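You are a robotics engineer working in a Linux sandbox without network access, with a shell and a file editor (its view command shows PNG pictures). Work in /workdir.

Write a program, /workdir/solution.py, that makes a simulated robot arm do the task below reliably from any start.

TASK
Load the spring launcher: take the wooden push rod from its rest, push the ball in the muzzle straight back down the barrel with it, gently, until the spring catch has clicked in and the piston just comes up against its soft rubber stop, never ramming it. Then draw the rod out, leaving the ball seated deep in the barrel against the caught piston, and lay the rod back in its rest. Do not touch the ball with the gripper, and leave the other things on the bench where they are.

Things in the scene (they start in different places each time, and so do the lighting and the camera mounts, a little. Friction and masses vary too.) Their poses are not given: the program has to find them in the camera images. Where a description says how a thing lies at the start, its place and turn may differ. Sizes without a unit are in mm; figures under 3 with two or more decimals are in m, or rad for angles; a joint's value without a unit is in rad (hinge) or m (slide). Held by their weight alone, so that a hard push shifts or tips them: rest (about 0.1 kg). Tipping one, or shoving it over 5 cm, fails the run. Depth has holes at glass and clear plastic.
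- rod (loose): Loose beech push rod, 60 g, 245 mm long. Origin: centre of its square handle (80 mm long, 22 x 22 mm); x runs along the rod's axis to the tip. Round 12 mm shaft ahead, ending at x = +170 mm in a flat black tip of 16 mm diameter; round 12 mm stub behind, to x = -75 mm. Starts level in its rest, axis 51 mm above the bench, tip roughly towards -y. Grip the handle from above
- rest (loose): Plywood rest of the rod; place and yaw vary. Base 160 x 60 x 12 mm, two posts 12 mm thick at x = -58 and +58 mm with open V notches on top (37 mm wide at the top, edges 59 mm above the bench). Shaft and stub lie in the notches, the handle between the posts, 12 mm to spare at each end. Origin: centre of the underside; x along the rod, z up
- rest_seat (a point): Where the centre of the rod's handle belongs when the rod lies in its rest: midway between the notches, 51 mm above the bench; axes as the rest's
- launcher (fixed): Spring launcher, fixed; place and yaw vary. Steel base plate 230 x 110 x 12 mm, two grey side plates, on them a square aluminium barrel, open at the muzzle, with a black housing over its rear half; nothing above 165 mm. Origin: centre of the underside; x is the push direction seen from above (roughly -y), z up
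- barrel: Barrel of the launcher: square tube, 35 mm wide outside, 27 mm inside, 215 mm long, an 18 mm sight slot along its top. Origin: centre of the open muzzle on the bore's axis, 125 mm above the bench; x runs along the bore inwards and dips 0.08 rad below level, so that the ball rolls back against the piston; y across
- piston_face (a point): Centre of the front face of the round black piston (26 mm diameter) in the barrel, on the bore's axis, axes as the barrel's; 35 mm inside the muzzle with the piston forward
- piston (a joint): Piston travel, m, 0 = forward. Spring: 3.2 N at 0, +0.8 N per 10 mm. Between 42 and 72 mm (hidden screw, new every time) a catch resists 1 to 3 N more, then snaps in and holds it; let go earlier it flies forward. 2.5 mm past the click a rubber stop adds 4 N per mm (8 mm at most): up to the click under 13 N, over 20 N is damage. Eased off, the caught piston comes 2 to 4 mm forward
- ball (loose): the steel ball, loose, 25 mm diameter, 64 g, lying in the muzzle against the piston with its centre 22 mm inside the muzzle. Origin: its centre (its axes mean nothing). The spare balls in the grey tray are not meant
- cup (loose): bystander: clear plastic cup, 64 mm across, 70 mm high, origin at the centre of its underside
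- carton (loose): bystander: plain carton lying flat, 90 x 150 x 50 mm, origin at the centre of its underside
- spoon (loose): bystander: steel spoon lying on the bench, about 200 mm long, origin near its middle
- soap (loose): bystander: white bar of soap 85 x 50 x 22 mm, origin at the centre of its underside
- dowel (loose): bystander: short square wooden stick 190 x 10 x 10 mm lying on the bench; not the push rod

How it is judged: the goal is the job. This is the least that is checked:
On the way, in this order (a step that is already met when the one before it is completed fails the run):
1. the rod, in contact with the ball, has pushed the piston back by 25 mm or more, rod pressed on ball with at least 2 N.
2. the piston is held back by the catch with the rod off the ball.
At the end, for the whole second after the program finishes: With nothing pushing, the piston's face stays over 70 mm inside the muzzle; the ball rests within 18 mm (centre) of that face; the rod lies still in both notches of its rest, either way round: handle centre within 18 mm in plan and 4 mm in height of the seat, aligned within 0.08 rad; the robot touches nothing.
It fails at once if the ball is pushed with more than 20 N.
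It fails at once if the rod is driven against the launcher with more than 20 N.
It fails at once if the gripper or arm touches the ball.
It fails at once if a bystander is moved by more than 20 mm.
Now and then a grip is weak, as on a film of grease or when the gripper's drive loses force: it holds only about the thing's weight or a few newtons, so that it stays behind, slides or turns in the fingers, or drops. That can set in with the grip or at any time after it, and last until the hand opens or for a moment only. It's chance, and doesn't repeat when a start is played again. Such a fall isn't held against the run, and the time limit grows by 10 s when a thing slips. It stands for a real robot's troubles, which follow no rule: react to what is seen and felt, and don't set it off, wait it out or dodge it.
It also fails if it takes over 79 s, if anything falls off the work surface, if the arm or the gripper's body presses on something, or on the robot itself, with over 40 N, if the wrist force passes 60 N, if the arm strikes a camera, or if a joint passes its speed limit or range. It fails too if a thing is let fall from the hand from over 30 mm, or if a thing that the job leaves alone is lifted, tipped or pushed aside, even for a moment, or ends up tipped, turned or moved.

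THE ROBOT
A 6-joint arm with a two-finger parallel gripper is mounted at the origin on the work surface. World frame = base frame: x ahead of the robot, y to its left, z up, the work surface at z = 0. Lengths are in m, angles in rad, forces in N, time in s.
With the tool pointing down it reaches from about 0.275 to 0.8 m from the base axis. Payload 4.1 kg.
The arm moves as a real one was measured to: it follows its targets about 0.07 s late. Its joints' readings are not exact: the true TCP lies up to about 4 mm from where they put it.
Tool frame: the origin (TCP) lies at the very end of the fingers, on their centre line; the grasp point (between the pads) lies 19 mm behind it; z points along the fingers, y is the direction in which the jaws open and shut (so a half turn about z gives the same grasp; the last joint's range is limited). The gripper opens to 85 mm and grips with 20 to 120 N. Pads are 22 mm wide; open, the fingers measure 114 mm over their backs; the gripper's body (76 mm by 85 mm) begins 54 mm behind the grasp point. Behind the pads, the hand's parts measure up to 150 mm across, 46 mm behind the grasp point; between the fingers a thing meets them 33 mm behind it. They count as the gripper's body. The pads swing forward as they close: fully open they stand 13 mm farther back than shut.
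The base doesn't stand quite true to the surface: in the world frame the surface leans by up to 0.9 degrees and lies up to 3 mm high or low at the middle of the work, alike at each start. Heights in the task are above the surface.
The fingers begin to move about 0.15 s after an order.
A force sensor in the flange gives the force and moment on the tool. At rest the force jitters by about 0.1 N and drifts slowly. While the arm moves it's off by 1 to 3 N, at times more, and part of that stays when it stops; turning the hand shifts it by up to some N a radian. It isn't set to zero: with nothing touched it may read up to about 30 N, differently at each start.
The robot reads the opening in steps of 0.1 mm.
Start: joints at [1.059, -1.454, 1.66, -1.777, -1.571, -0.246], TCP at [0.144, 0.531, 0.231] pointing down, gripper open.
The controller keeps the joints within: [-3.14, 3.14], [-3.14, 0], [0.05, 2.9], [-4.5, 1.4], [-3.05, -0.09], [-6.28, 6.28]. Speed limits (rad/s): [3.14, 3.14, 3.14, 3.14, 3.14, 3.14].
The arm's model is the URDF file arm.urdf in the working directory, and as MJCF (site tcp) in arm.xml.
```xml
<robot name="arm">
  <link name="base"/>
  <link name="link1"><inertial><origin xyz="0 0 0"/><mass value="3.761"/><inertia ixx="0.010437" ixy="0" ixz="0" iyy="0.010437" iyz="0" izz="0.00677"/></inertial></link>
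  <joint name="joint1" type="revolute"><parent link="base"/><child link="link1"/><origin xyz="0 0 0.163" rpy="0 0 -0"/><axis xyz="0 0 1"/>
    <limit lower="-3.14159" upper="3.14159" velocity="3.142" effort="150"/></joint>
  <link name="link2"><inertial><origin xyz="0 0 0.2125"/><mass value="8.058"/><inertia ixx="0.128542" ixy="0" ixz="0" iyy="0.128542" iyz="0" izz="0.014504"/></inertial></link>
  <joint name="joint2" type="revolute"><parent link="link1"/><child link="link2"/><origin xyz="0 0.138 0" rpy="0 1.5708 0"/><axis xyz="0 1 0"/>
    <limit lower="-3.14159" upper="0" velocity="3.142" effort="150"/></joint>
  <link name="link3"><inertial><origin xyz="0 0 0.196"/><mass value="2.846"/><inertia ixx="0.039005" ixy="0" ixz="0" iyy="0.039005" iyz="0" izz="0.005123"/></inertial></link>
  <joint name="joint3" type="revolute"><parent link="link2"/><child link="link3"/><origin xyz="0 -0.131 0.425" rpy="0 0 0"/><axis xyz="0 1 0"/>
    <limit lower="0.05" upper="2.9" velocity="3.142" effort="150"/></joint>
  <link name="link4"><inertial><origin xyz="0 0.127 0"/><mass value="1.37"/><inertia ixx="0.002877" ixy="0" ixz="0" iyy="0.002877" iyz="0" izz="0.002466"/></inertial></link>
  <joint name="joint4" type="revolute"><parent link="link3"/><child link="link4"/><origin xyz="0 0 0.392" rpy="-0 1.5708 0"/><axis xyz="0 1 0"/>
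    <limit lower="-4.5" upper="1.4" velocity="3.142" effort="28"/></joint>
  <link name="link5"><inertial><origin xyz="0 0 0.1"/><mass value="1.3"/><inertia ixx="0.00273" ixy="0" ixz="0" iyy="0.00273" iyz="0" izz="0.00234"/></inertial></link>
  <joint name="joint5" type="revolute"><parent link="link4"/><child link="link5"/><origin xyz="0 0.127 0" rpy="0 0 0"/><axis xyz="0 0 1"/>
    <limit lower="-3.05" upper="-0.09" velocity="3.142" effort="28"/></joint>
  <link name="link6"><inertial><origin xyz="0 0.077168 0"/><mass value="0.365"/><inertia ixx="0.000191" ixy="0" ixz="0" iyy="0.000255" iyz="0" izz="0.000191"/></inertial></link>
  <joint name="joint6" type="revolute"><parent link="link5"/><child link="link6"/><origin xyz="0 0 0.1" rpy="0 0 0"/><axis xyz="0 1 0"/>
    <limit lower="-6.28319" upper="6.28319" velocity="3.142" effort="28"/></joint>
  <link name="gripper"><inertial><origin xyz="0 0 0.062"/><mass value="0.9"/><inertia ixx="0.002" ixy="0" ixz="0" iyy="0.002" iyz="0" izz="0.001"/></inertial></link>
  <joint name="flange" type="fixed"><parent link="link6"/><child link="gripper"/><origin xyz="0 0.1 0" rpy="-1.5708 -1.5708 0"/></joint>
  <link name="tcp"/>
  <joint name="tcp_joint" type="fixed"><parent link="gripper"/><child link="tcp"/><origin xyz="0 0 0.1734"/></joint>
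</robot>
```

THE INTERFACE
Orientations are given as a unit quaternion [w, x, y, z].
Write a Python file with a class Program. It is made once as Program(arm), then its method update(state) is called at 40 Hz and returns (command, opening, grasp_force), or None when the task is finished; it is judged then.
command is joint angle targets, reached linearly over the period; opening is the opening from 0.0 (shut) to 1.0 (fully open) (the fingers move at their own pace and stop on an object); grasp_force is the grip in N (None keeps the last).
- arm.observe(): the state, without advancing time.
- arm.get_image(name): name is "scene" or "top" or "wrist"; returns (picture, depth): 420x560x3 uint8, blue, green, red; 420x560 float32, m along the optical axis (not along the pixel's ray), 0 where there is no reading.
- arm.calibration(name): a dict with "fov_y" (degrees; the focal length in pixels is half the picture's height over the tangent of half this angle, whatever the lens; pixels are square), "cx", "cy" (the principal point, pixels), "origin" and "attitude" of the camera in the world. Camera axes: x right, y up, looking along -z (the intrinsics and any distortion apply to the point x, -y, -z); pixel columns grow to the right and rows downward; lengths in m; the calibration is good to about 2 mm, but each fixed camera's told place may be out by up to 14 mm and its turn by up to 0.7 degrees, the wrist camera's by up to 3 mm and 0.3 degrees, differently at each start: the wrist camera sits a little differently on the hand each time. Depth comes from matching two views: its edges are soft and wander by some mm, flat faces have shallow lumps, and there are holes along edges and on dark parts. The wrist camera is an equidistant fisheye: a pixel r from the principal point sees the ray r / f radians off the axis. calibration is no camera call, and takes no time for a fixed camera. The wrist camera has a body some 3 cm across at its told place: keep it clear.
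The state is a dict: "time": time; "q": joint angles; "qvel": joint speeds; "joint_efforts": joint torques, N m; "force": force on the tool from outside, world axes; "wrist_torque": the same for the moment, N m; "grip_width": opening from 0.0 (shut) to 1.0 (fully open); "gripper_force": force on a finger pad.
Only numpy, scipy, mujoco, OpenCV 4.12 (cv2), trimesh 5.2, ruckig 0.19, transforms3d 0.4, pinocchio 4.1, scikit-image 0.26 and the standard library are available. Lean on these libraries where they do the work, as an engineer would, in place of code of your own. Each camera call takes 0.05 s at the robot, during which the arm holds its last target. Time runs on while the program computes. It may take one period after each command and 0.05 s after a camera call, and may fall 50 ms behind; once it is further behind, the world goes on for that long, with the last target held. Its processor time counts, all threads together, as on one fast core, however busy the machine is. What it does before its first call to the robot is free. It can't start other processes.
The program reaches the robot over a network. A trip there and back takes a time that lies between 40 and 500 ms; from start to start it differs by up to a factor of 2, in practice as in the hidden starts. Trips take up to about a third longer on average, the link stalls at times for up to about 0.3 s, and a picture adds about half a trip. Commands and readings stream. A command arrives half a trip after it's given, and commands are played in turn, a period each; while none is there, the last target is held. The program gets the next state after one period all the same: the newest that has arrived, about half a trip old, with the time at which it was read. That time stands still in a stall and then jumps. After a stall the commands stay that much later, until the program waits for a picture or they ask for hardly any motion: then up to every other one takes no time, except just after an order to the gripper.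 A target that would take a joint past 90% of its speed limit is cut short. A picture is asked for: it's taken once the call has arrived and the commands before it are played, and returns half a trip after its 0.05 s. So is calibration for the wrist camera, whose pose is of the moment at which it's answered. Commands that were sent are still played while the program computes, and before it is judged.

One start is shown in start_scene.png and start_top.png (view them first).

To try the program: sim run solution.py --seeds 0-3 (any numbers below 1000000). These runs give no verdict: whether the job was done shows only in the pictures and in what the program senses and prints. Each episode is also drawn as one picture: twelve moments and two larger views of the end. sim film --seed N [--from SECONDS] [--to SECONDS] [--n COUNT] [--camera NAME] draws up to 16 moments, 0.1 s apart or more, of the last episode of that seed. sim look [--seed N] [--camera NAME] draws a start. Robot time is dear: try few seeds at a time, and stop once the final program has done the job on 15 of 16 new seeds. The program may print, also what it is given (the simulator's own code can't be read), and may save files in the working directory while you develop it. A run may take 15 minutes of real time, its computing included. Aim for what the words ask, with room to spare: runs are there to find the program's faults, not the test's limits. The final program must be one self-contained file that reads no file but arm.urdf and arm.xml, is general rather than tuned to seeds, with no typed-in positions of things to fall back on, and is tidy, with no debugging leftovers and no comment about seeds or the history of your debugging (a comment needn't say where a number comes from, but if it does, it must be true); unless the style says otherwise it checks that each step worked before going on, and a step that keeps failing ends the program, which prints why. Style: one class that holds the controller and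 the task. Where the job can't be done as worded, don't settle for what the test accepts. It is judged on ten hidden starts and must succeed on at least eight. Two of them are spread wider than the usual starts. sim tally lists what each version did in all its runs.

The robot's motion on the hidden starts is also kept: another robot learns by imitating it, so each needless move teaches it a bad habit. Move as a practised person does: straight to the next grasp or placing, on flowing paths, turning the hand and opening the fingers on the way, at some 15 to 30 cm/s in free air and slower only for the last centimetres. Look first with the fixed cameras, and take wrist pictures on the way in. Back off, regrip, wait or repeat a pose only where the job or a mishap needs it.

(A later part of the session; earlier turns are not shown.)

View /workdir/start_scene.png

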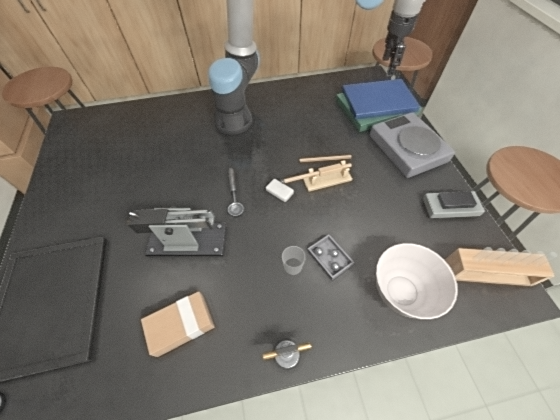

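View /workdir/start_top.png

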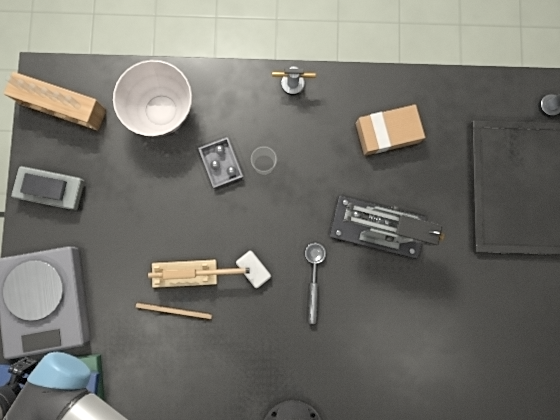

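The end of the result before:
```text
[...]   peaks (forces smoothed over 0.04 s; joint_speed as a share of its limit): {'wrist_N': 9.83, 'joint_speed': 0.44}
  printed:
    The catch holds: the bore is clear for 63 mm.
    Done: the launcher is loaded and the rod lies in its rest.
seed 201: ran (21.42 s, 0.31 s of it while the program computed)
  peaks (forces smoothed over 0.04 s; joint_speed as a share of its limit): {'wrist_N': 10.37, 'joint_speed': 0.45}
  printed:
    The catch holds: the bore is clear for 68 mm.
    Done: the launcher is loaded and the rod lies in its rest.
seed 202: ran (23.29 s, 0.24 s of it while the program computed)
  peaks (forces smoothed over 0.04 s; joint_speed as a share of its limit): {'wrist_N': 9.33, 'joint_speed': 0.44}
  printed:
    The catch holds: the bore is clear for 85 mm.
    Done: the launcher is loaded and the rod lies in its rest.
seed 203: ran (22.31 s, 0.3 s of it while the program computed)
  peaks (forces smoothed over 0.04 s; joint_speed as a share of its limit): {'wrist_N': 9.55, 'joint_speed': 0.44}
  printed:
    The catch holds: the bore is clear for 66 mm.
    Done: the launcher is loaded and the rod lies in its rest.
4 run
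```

```bash
cd /workdir; sed -n 350,685p solution.py
```

```bash
cd /workdir; sim run solution.py --seeds 204-209 | grep -v drawn
```

```text

    def _search(self, lost_at):
        """Find a lost rod, looking down on where it was lost from ever farther off."""
        self.has_dropped = True
        for back, height in ((0.2, 0.22), (0.35, 0.32)):
            above = self._upright(lost_at, height)
            yield from self._travel(self._first_in_reach(above @ pose(x=-back * lean, pitch=-lean) for lean in LEANS))
            for name in ("wrist", "scene", "top"):
                rod = self._find_rod(self._look(name))
                if rod is not None:
                    return rod
        raise RuntimeError("the rod is nowhere to be seen")

    def _go_over(self, rod):
        """Bring the hand over the rod and measure it from there."""
        for _ in range(3):
            yield from self._travel(self._hover_pose(rod))
            view = self._look("wrist")
            seen = self._find_rod(view)
            if seen is None:
                rod = yield from self._search(rod)
            elif norm(tip_of(seen) - tip_of(rod)) > 0.06 or abs(seen_from(rod, seen[:3, 3])[Y]) > 0.03:
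                rod = seen
            else:
                if rest_shape(seen_from(self.rest, seen[:3, 3])) < 0.05 and not self._is_seated(seen):
                    self._locate_rest(view, seen, [X, Y, YAW])
                return seen, view
        raise RuntimeError("the rod cannot be seen properly from above")

    def _travel(self, goal):
        """Move the empty hand to a pose, rising before and sinking after any long way across."""
        hand = self._hand(self.q)
        x, y, _, yaw = abs(coordinates(goal) - coordinates(hand))[:4]
        legs = [(goal, FAST)]
        if np.hypot(x, y) > 0.08 or yaw > 0.5:
            height = max(hand[Z, 3], goal[Z, 3], CARRY_HEIGHT + 0.01)
            legs[:0] = [(part_way(hand, goal, share, height), FAST) for share in (0.15, 0.8)]
        yield from self._move(*legs)

    def _pick_up(self, rod, view):
        """Go down and grip the handle. Returns whether the fingers hold it."""
        self.grips += 1
        if self.grips > MAX_GRIPS:
            raise RuntimeError(f"the job is not done after {MAX_GRIPS} grips on the rod")
        grip, width = self._choose_grip(rod, view)
        self.opening = width / MAX_OPENING
        hand = self._hand(self.q)
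        lined_up = pose(z=max(hand[Z, 3] - grip[Z, 3] - 0.045, 0.035)) @ grip
        yield from self._move((lined_up, FAST), (pose(z=0.015) @ grip, FAST), (grip, SLOW))
        self.opening = 0.0
        for _ in range(round(1.0 / PERIOD)):
            yield
            if self.state["gripper_force"] > GRIP_FORCE / 2 and HANDLE_HELD < self._width() < 0.025:
                self.hold = inv(grip) @ rod
                return True
        print("The fingers have not closed firmly on the handle.")
        return False

    def _let_go(self):
        self.hold = None
        self.opening = READY_WIDTH / MAX_OPENING
        for _ in range(round(0.2 / PERIOD)):        # until the fingers begin to move
            yield

    def _load(self):
        """Carry the rod to the launcher and push the ball home. Returns early if the grip is poor."""
        legs = self._viewpoint_legs()
        yield from self._move(*self._lift_legs(legs[-1][0]), legs[-1])
        firm = True
        while True:
            view = self._look("wrist")
            firm &= self._check_hold(view)
            in_view = self._locate_barrel(view)
            if in_view:
                front = self._ball_front(view)
                self.loaded, self.ball_lost = front > BALL_CAUGHT, BALL_MISSING < front <= BALL_CAUGHT
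                if self.loaded:
                    print(f"The catch holds: the bore is clear for {1000 * front:.0f} mm.")
            if self.loaded or self.ball_lost or not firm:
                return
            self.tries += 1
            if self.tries > MAX_TRIES:
                raise RuntimeError(f"the launcher is not loaded after {MAX_TRIES} tries")
            legs = self._viewpoint_legs()
            if in_view:
                yield from self._move(*legs[:-1], (self._tip_at(-0.025), MEDIUM), (self._tip_at(-0.004), SLOW))
                firm = yield from self._push()
            else:
                print("The barrel is not in clear view: looking again.")
                yield from self._move(legs[-1])

    def _push(self):
        """Push the piston to its stop, feel that the catch holds, and draw the rod out.

        Returns whether the grip stayed firm.
        """
        gauge = yield from self._enter_muzzle()
        outcome = "the tip is blocked"
        for _ in range(0 if gauge is None else 3):
            outcome = yield from self._press(gauge)
            if outcome != AT_STOP:
                break
            if (yield from self._ease_off(gauge)):
                return True
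            outcome = "the catch does not hold"
            print("The catch is not holding yet.")
        print(f"Backing out of the barrel: {outcome}.")
        yield from self._back_out()
        return outcome != SLIPPING

    def _enter_muzzle(self):
        """Creep past the muzzle's rim. Returns the zeroed force gauge, or None if the tip is blocked."""
        readings, gauge = [], None
        while self._tip_depth() < 0.001:
            if self._tip_depth() < -0.0025 or gauge is None:
                readings.append(np.r_[self.state["force"], self.state["wrist_torque"]])
                gauge = SimpleNamespace(zero=np.median(readings[-5:], axis=0), friction=0.4)
            elif abs(self._push_force(gauge)) > 2.0:
                return None
            yield from self._advance(ENTRY_SPEED, 0.0)
        return gauge

    def _push_force(self, gauge):
        """The push on the tip, from the wrist moment, which is far steadier than the force reading."""
        lever = seen_from(self.hold, np.array([0, 0, FLANGE]))[Z] + EXTRA_LEVER
        return (self.state["wrist_torque"] - gauge.zero[3:]) @ self.barrel[:3, 1] / lever

    def _press(self, gauge):
        """Compress the spring until the rubber stop is felt; return what ended the push.

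        On top of the spring's force, the catch adds a step of up to 3 N for about 10 mm. The
        click is a short dip 17 to 20 mm after that step, and the stop rises 3 mm later. A force
        that falls short of the spring's means that the rod is sliding in the fingers.
        """
        speed, axial, doubts = CLICK_SPEED, 0.0, 0
        catch_at, clicked = np.inf, False
        on_spring_at = self._tip_depth() - BALL_FRONT
        trace = []
        for _ in range(round(20 / PERIOD)):
            travel, force = self._tip_depth() - BALL_FRONT, self._push_force(gauge)
            axial += 0.4 * ((gauge.zero[:3] - self.state["force"]) @ self.barrel[:3, 0] - axial)
            spring = PRELOAD + SPRING_RATE * max(travel, 0.0)
            trace = [(at, extra) for at, extra in trace if at > travel - 0.005] + [(travel, force - spring)]
            level = np.median([extra for _, extra in trace])
            if 0.007 < travel < 0.015:
                gauge.friction = np.clip(level, min(gauge.friction, 0.3), 1.2)
            excess, rise = force - spring - gauge.friction, force - spring - level

            stop_is_due = clicked or travel > catch_at + 0.012
            too_hard = excess > MAX_EXCESS or axial > spring + MAX_EXCESS + 2.0
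            if too_hard or (stop_is_due and rise > STOP_RISE and excess > STOP_RISE / 2):
                return AT_STOP if travel > FREE_TRAVEL else "the tip is blocked"
            if travel > 0.015 and min(rise, excess) > CATCH_RISE:
                catch_at = min(catch_at, travel)
            clicked |= travel > FREE_TRAVEL and rise < -CLICK_DIP

            if excess > -MAX_SHORTFALL or travel < 0.002:
                on_spring_at = travel
            if travel > on_spring_at + 0.0025 or travel > MAX_TRAVEL:
                yield from self._brake()
                if not self._check_hold(self._look("wrist")):
                    return SLIPPING
                doubts += 1
                if doubts > 2 or self._tip_depth() - BALL_FRONT > MAX_TRAVEL:
                    return "the force is not that of the spring and its stop"
                yield from self._move((self._tip_at(self._tip_depth(self.q)), SLOW))
                gauge.friction = max(force - spring, -1.0)
                speed, on_spring_at, trace = 0.0, travel + 0.005, []

            if stop_is_due:
                wanted = STOP_SPEED if clicked else CLICK_SPEED
            else:
                wanted = FREE_SPEED if travel < FREE_TRAVEL - 0.006 else FEELING_SPEED
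            speed += np.clip(wanted - speed, -0.003, 0.001)
            yield from self._advance(speed, force)
        return "the push makes no progress"

    def _advance(self, speed, force):
        """One period along the bore, never far ahead of where the tip was last measured."""
        depth = self._tip_depth(self.q)
        limit = self._tip_depth() + max(force, 0.0) / ARM_STIFFNESS + speed * MAX_LAG
        self.q = self._reach(self._tip_at(np.clip(limit, depth, depth + speed * PERIOD)), self.q)
        yield

    def _ease_off(self, gauge):
        """Draw the rod out, slowly at first. Stops and returns False if the spring follows it."""
        stop = self._tip_depth()
        checked = False
        for _ in self._move((self._tip_at(stop - 0.011), 0.02), (self._tip_at(-0.035), MEDIUM),
                            *self._viewpoint_legs()):
            yield
            if not checked and self._tip_depth() < stop - 0.006:
                checked = True
                if self._push_force(gauge) > PRELOAD:
                    yield from self._brake()
                    return False
                self.loaded = True
        return True

    def _back_out(self):
        """Let the spring out gently, so that the ball stays in the barrel, and draw the rod clear."""
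        hand, depth = self._hand(self.q), self._tip_depth(self.q)
        near, clear = (pose(*self.barrel[:3, 0] * (target - depth)) @ hand
                       for target in (min(depth, 0.005), -0.035))
        yield from self._move((near, SLOW), (clear, MEDIUM), *self._viewpoint_legs())

    def _lay_down(self):
        """Carry the rod to its rest and lower it into the notches. Returns its pose there."""
        offset = pose(-0.06, 0.025, 0.09) if self.has_dropped else pose(z=0.06)
        above = self.rest @ offset @ inv(self.rest) @ self._laid_pose() @ inv(self.hold)
        legs = self._lift_legs(above)
        hand = legs[-1][0] if legs else self._hand(self.q)
        rod = hand @ self.hold
        lowest = min(tip_of(rod)[Z], stub_of(rod)[Z])
        if lowest < 0.12:       # a rod that has turned in the fingers must not sweep the bench
            hand = pose(z=0.12 - lowest) @ hand
            legs.append((hand, FAST))
        yield from self._move(*legs, (part_way(hand, above, 0.75, hand[Z, 3] - 0.015), FAST), (above, FAST))
        view = self._look("wrist")
        self._check_hold(view)
        if not self.seen_empty:
            self._locate_rest(view, view.hand @ self.hold, [X, Y, YAW] if self.has_dropped else [X, Y])
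        self.has_dropped = False
        rod = self._laid_pose()
        hand = rod @ inv(self.hold)
        yield from self._move((pose(z=0.025) @ hand, MEDIUM), (pose(z=0.0008) @ hand, SLOW))
        return rod

    # ---- Where the hand goes

    def _hover_pose(self, rod):
        """The hand pose, clear of tall things, from which the wrist camera sees the whole rod."""
        lowest = max(self._height(rod[:3, 3]) + 0.085, 0.12)
        for height in lowest + np.arange(4) * 0.03:
            above = self._upright(rod, height)
            hand = self._first_in_reach(gripping(above, -0.007, lean) for lean in LEANS[LEANS <= self.lean])
            if hand_shape(seen_from(hand, self.obstacles), READY_WIDTH).min() > 0.02:
                break
        return hand

    def _choose_lean(self, rod):
        """The greatest lean with which the arm reaches easily both over the rest and to the muzzle."""
        over_rest, at_muzzle = pose(z=0.1) @ rod, self.barrel @ pose(x=-0.035 - TIP)
        for lean in LEANS:
            hands = gripping(over_rest, 0.0, lean), gripping(at_muzzle, GRIP_AT, lean), self._viewpoint(lean)
            if all(self._elbow(hand) > EASY_ELBOW for hand in hands):
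                break
        return lean

    def _first_in_reach(self, hands):
        """The first of some hand poses that the arm reaches easily, or else the last."""
        for hand in hands:
            if self._elbow(hand) > EASY_ELBOW - 0.1:
                break
        return hand

    def _choose_grip(self, rod, view):
        """The first hand pose and jaw gap, in order of preference, that meets nothing but the rod."""
        points = thinned(view.points[view.height > 0.005], 0.003)
        points = points[(rod_shape(seen_from(rod, points)) > 0.005)
                        & (hand_shape(seen_from(view.hand, points), MAX_OPENING) > 0.015)]
        points = np.vstack([points, self.obstacles])
        points = points[norm(points[:, :2] - rod[:2, 3], axis=1) < 0.2]
        options = []
        for lean, along, width in product(LEANS[LEANS <= self.lean], (GRIP_AT, 0.005, 0.028, -0.01, -0.025),
                                          (READY_WIDTH, 0.032)):
            grip = gripping(rod, along, np.clip(lean + coordinates(rod)[PITCH], -LEANS[0], LEANS[0]))
            if lean > 0 and self._elbow(part_way(grip, grip, 0, CARRY_HEIGHT)) < EASY_ELBOW / 2:
                continue
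            lowest = self._height(grip[:3, 3]) - 0.011 * abs(grip[Z, 0])
            grip = grip @ pose(z=max(0.004 - lowest, 0.0) / grip[Z, 2])
            on_the_way = np.vstack([seen_from(pose(z=rise) @ grip, points) for rise in (0.0, 0.03, 0.06, 0.1)])
            room = np.sort(np.r_[hand_shape(on_the_way, width), np.ones(5)])[4]     # allow for stray points
            if room > 0.002:
                return grip, width
            options.append((room, grip, width))
        room, grip, width = max(options, key=lambda option: option[0])
        if room < -0.005 and not self._is_seated(rod):
            raise RuntimeError("the rod lies where the hand cannot get round it")
        return grip, width

    def _lift_legs(self, goal):
        """Legs that take a rod just gripped up to carrying height, towards `goal`."""
        hand = self._hand(self.q)
        if hand[Z, 3] > CARRY_HEIGHT - 0.025:
            return []
        rod = hand @ self.hold
        if self._is_seated(rod):
            return [(pose(z=0.012) @ hand, 0.1), (pose(z=0.05) @ hand, FAST),
                    (part_way(hand, goal, 0.25, CARRY_HEIGHT - 0.015), FAST)]
        legs = [(pose(z=0.005) @ hand, SLOW)]
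        x, y, _ = seen_from(self.barrel, np.linspace(stub_of(rod), tip_of(rod), 25)).T
        under_barrel = x[(abs(y) < 0.035) & (x > -0.02) & (x < 0.23)]
        if under_barrel.size:
            outwards = -self._upright(self.barrel, 0.0)[:3, 0]
            legs.append((pose(*outwards * (under_barrel.max() + 0.035)) @ pose(z=0.015) @ hand, SLOW))
        return legs + [(part_way(legs[-1][0], goal, 0, CARRY_HEIGHT + 0.01), FAST)]

    def _viewpoint_legs(self):
        """From just outside the muzzle, the way to where the camera sees the barrel past the rod."""
        held = min(coordinates(self.hold)[PITCH], LEANS[0])
        leans = [lean for lean in LEANS if lean > held - 0.1]
        viewpoint = self._first_in_reach(self._viewpoint(lean) for lean in leans)
        overlap = seen_from(self.barrel, tip_of(viewpoint @ self.hold))[X] + 0.025
        if overlap < 0.015:
            return [(viewpoint, FAST)]
        return [(pose(*-overlap * self.barrel[:3, 0] * [1, 1, 0]) @ viewpoint, FAST), (viewpoint, FAST)]

    def _viewpoint(self, lean):
        """The hand pose, above and beside the bore, whose picture ends 90 mm along the barrel."""
        hand = pose(y=0.037, z=0.05, pitch=-lean - 0.15)
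        camera = hand @ self.cameras["wrist"].pose
        ray = camera[:3, :3] @ self.cameras["wrist"].rays[0, 280]
        reach = camera[X, 3] + ray[X] / ray[Z] * (0.011 - camera[Z, 3])
        return self.barrel @ pose(pitch=-DIP) @ pose(x=0.09 - reach) @ hand

    def _tip_at(self, depth):
        """The hand pose that puts the rod on the bore's axis with its tip at `depth`."""
        return self.barrel @ pose(x=depth - TIP) @ inv(self.hold)

    def _tip_depth(self, q=None):
        hand = self._hand(self.state["q"] if q is None else q)
        return seen_from(self.barrel, tip_of(hand @ self.hold))[X]

    def _laid_pose(self):
        """Where to lay the rod: in its seat, or farther back if the fingers would meet the front post."""
        back = max(self._grip_place() - 0.030, 0.0)
        if back < 0.010:
            return self.rest @ pose(x=-back, z=SEAT_HEIGHT)
        handle_on_rear_post = self.rest @ pose(x=0.064, z=SEAT_HEIGHT, pitch=0.11)
        return handle_on_rear_post @ pose(x=-0.064 - np.clip(back, 0.022, 0.065))

    def _grip_place(self):
        """How far along the rod the fingers' centre line crosses it."""
        return -self.hold[X, 3] / self.hold[X, 0]
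```

```text
seed 204: ran (22.86 s, 0.36 s of it while the program computed)
  peaks (forces smoothed over 0.04 s; joint_speed as a share of its limit): {'wrist_N': 9.4, 'joint_speed': 0.43}
  printed:
    The catch holds: the bore is clear for 60 mm.
    Done: the launcher is loaded and the rod lies in its rest.
seed 205: ran (21.96 s, 0.25 s of it while the program computed)
  peaks (forces smoothed over 0.04 s; joint_speed as a share of its limit): {'wrist_N': 8.77, 'joint_speed': 0.42}
  printed:
    The catch holds: the bore is clear for 54 mm.
    Done: the launcher is loaded and the rod lies in its rest.
seed 206: ran (21.87 s, 0.33 s of it while the program computed)
  peaks (forces smoothed over 0.04 s; joint_speed as a share of its limit): {'wrist_N': 11.0, 'joint_speed': 0.44}
  printed:
    The catch holds: the bore is clear for 78 mm.
    Done: the launcher is loaded and the rod lies in its rest.
seed 207: ran (21.16 s, 0.33 s of it while the program computed)
  peaks (forces smoothed over 0.04 s; joint_speed as a share of its limit): {'wrist_N': 9.45, 'joint_speed': 0.45}
  printed:
    The catch holds: the bore is clear for 59 mm.
    Done: the launcher is loaded and the rod lies in its rest.
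seed 208: ran (22.32 s, 0.28 s of it while the program computed)
  peaks (forces smoothed over 0.04 s; joint_speed as a share of its limit): {'wrist_N': 11.3, 'joint_speed': 0.44}
  printed:
    The catch holds: the bore is clear for 80 mm.
    Done: the launcher is loaded and the rod lies in its rest.
seed 209: ran (22.28 s, 0.21 s of it while the program computed)
  peaks (forces smoothed over 0.04 s; joint_speed as a share of its limit): {'wrist_N': 10.51, 'joint_speed': 0.43}
  printed:
    The catch holds: the bore is clear for 72 mm.
    Done: the launcher is loaded and the rod lies in its rest.
6 run
```

```bash
cd /workdir; sim run solution.py --seeds 210-215 | grep -v drawn; sim tally | tail -4; ls pics | grep -E '_2[01][0-9]\.png'
```

```text
seed 210: ran (20.92 s, 0.37 s of it while the program computed)
  peaks (forces smoothed over 0.04 s; joint_speed as a share of its limit): {'wrist_N': 9.62, 'joint_speed': 0.42}
  printed:
    The catch holds: the bore is clear for 66 mm.
    Done: the launcher is loaded and the rod lies in its rest.
seed 211: ran (21.67 s, 0.36 s of it while the program computed)
  peaks (forces smoothed over 0.04 s; joint_speed as a share of its limit): {'wrist_N': 10.24, 'joint_speed': 0.43}
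  printed:
    The catch holds: the bore is clear for 69 mm.
    Done: the launcher is loaded and the rod lies in its rest.
seed 212: ran (25.16 s, 0.4 s of it while the program computed)
  peaks (forces smoothed over 0.04 s; joint_speed as a share of its limit): {'wrist_N': 10.85, 'joint_speed': 0.43}
  printed:
    The catch is not holding yet.
    The catch holds: the bore is clear for 71 mm.
    Done: the launcher is loaded and the rod lies in its rest.
seed 213: ran (19.22 s, 0.27 s of it while the program computed)
  peaks (forces smoothed over 0.04 s; joint_speed as a share of its limit): {'wrist_N': 8.72, 'joint_speed': 0.43}
  printed:
    The catch holds: the bore is clear for 54 mm.
    Done: the launcher is loaded and the rod lies in its rest.
seed 214: ran (20.77 s, 0.31 s of it while the program computed)
  peaks (forces smoothed over 0.04 s; joint_speed as a share of its limit): {'wrist_N': 8.93, 'joint_speed': 0.45}
  printed:
    The catch holds: the bore is clear for 53 mm.
    Done: the launcher is loaded and the rod lies in its rest.
seed 215: ran (20.82 s, 0.23 s of it while the program computed)
  peaks (forces smoothed over 0.04 s; joint_speed as a share of its limit): {'wrist_N': 10.39, 'joint_speed': 0.44}
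  printed:
    The catch holds: the bore is clear for 69 mm.
    Done: the launcher is loaded and the rod lies in its rest.
6 run
version 20, solution.py: 16 runs, on seeds 100-115; peak wrist force 12 N, highest fall 0 mm, largest shift of a thing to be left alone 0 mm
version 21, dev/inj_18.py: 1 runs, on seeds 18; peak wrist force 10 N, highest fall 4 mm, largest shift of a thing to be left alone 0 mm
version 22, dev/inj_19.py: 1 runs, on seeds 19; peak wrist force 10 N, highest fall 0 mm, largest shift of a thing to be left alone 0 mm
version 23, solution.py as it stands: 16 runs, on seeds 200-215; peak wrist force 11 N, highest fall 0 mm, largest shift of a thing to be left alone 0 mm
film_56_200.png
film_56_201.png
film_56_202.png
film_56_203.png
film_62_204.png
film_62_205.png
film_62_206.png
film_62_207.png
film_62_208.png
film_62_209.png
film_68_210.png
film_68_211.png
film_68_212.png
film_68_213.png
film_68_214.png
film_68_215.png
```

```bash
cd /workdir; python3 -c "
import cv2,glob,numpy as np
fs=sorted(glob.glob('pics/film_*_2[01][0-9].png'),key=lambda f:f[-7:])
t=[]
for f in fs:
    im=cv2.imread(f)
    a=cv2.resize(im[675:1125,170:400],(153,300)); b=cv2.resize(im[740:1080,800:1250],(397,300))
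    c=np.hstack([a,b]); cv2.putText(c,f[-7:-4],(160,22),0,0.8,(0,0,255),2); t.append(c)
print(im.shape)
for k in (0,1):
    u=t[8*k:8*k+8]
    cv2.imwrite(f'/tmp/sheet{k}.png',np.vstack([np.hstack(u[i:i+2]) for i in range(0,8,2)]))
"
```

View /tmp/sheet0.png

View /tmp/sheet1.png

View /workdir/pics/film_68_212.png

```text
(1125, 1200, 3)
```

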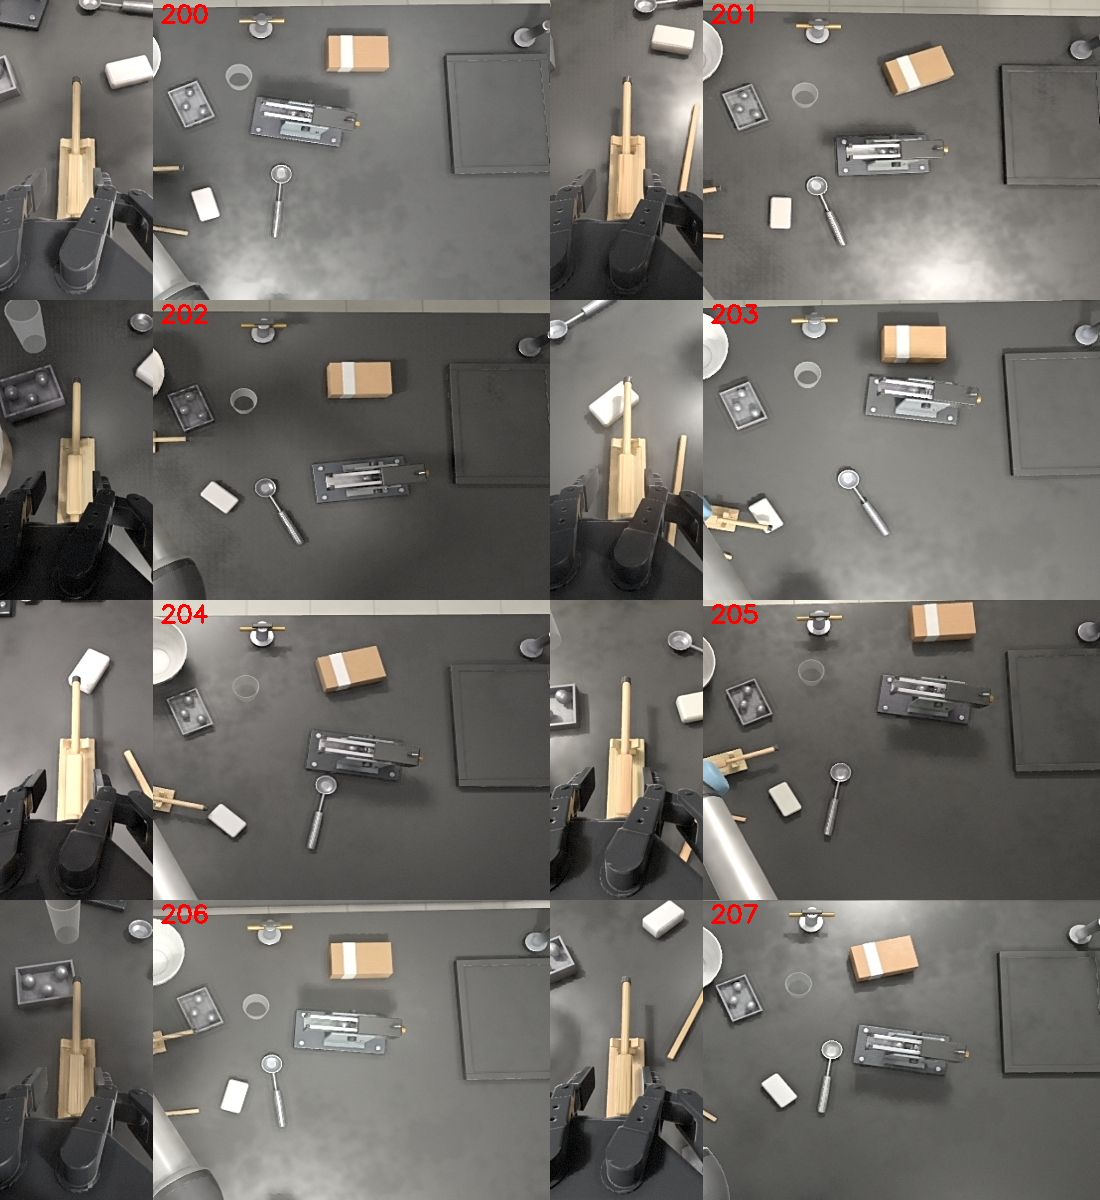

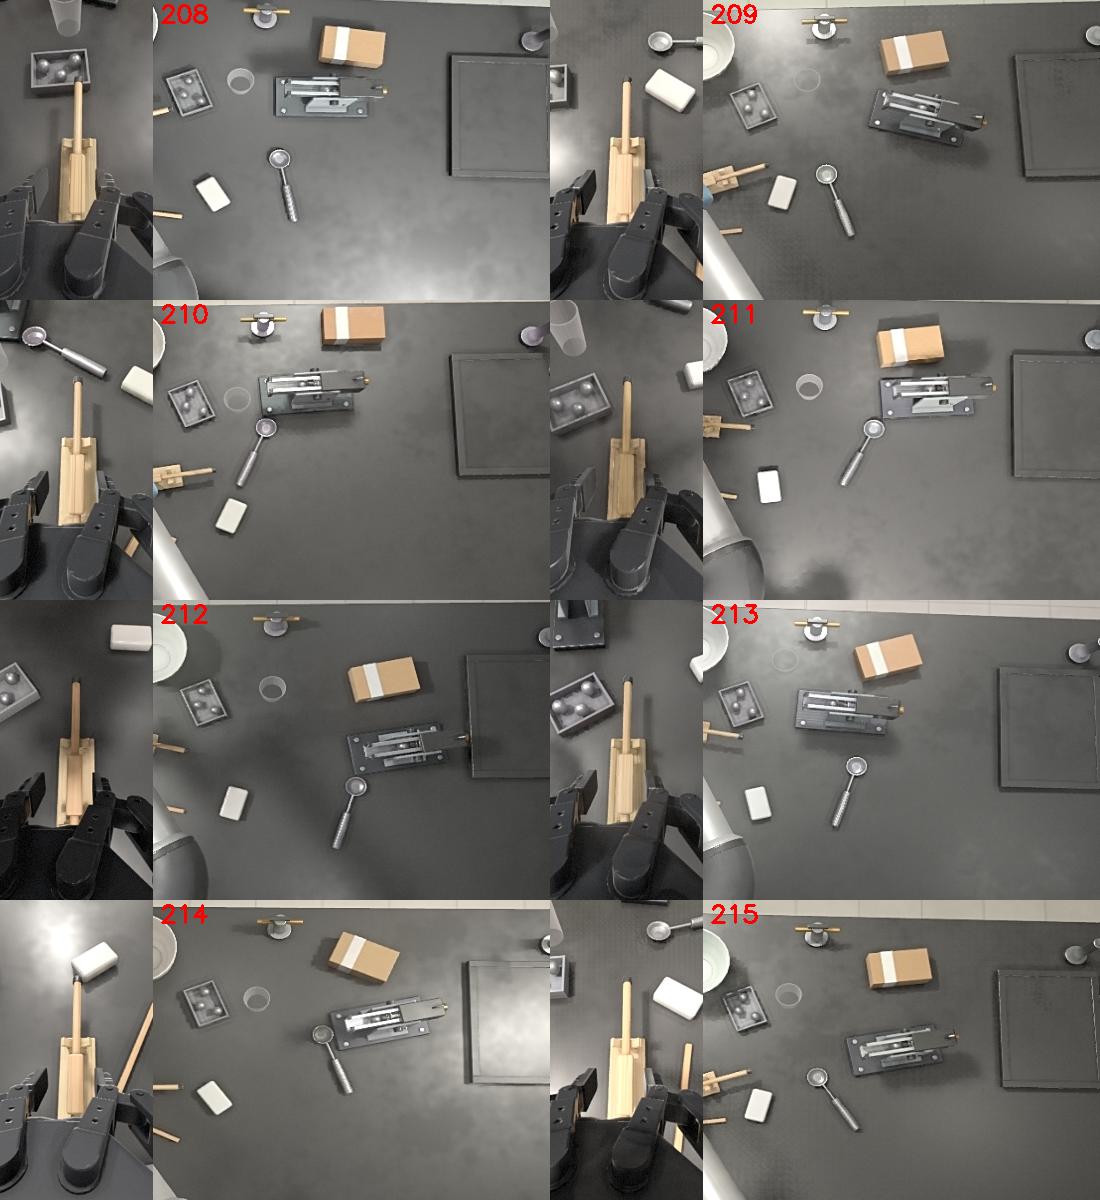

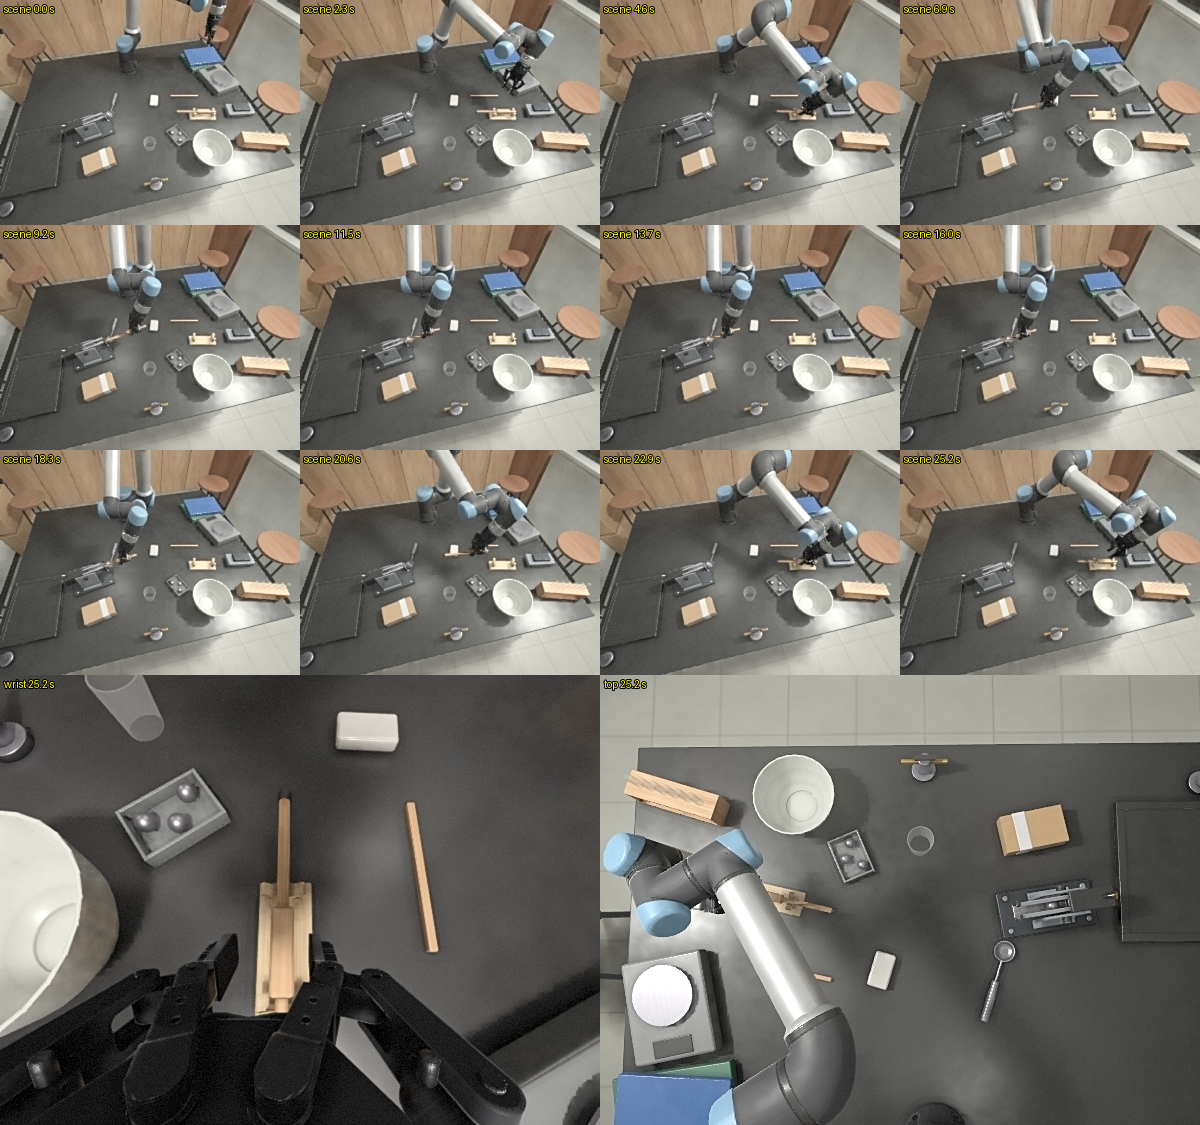

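```bash
cd /workdir; sim tally; grep -nE "seed|debug|TODO|open\(|imwrite|np\.save" solution.py
```

```text
versions 1-11: 26 runs
version 12, dev/inj_12.py: 1 runs, on seeds 12; peak wrist force 12 N, highest fall 0 mm, largest shift of a thing to be left alone 0 mm
version 13, dev/inj_15.py: 1 runs, on seeds 15; peak wrist force 10 N, highest fall 49 mm, largest shift of a thing to be left alone 0 mm
version 14, dev/inj_13.py: 1 runs, on seeds 13; peak wrist force 9 N, highest fall 77 mm, largest shift of a thing to be left alone 85 mm
version 15, dev/inj_14.py: 1 runs, on seeds 14; peak wrist force 14 N, highest fall 48 mm, largest shift of a thing to be left alone 0 mm
version 16, dev/logged.py: 1 runs, on seeds 16; peak wrist force 11 N, highest fall 0 mm, largest shift of a thing to be left alone 0 mm
version 17, dev/inj_10.py: 1 runs, on seeds 10; peak wrist force 11 N, highest fall 18 mm, largest shift of a thing to be left alone 7 mm
version 18, dev/inj_15.py: 1 runs, on seeds 15; peak wrist force 9 N, highest fall 53 mm, largest shift of a thing to be left alone 99 mm
version 19, dev/logged.py: 1 runs, on seeds 17; peak wrist force 10 N, highest fall 0 mm, largest shift of a thing to be left alone 0 mm
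version 20, solution.py: 16 runs, on seeds 100-115; peak wrist force 12 N, highest fall 0 mm, largest shift of a thing to be left alone 0 mm
version 21, dev/inj_18.py: 1 runs, on seeds 18; peak wrist force 10 N, highest fall 4 mm, largest shift of a thing to be left alone 0 mm
version 22, dev/inj_19.py: 1 runs, on seeds 19; peak wrist force 10 N, highest fall 0 mm, largest shift of a thing to be left alone 0 mm
version 23, solution.py as it stands: 16 runs, on seeds 200-215; peak wrist force 11 N, highest fall 0 mm, largest shift of a thing to be left alone 0 mm
```

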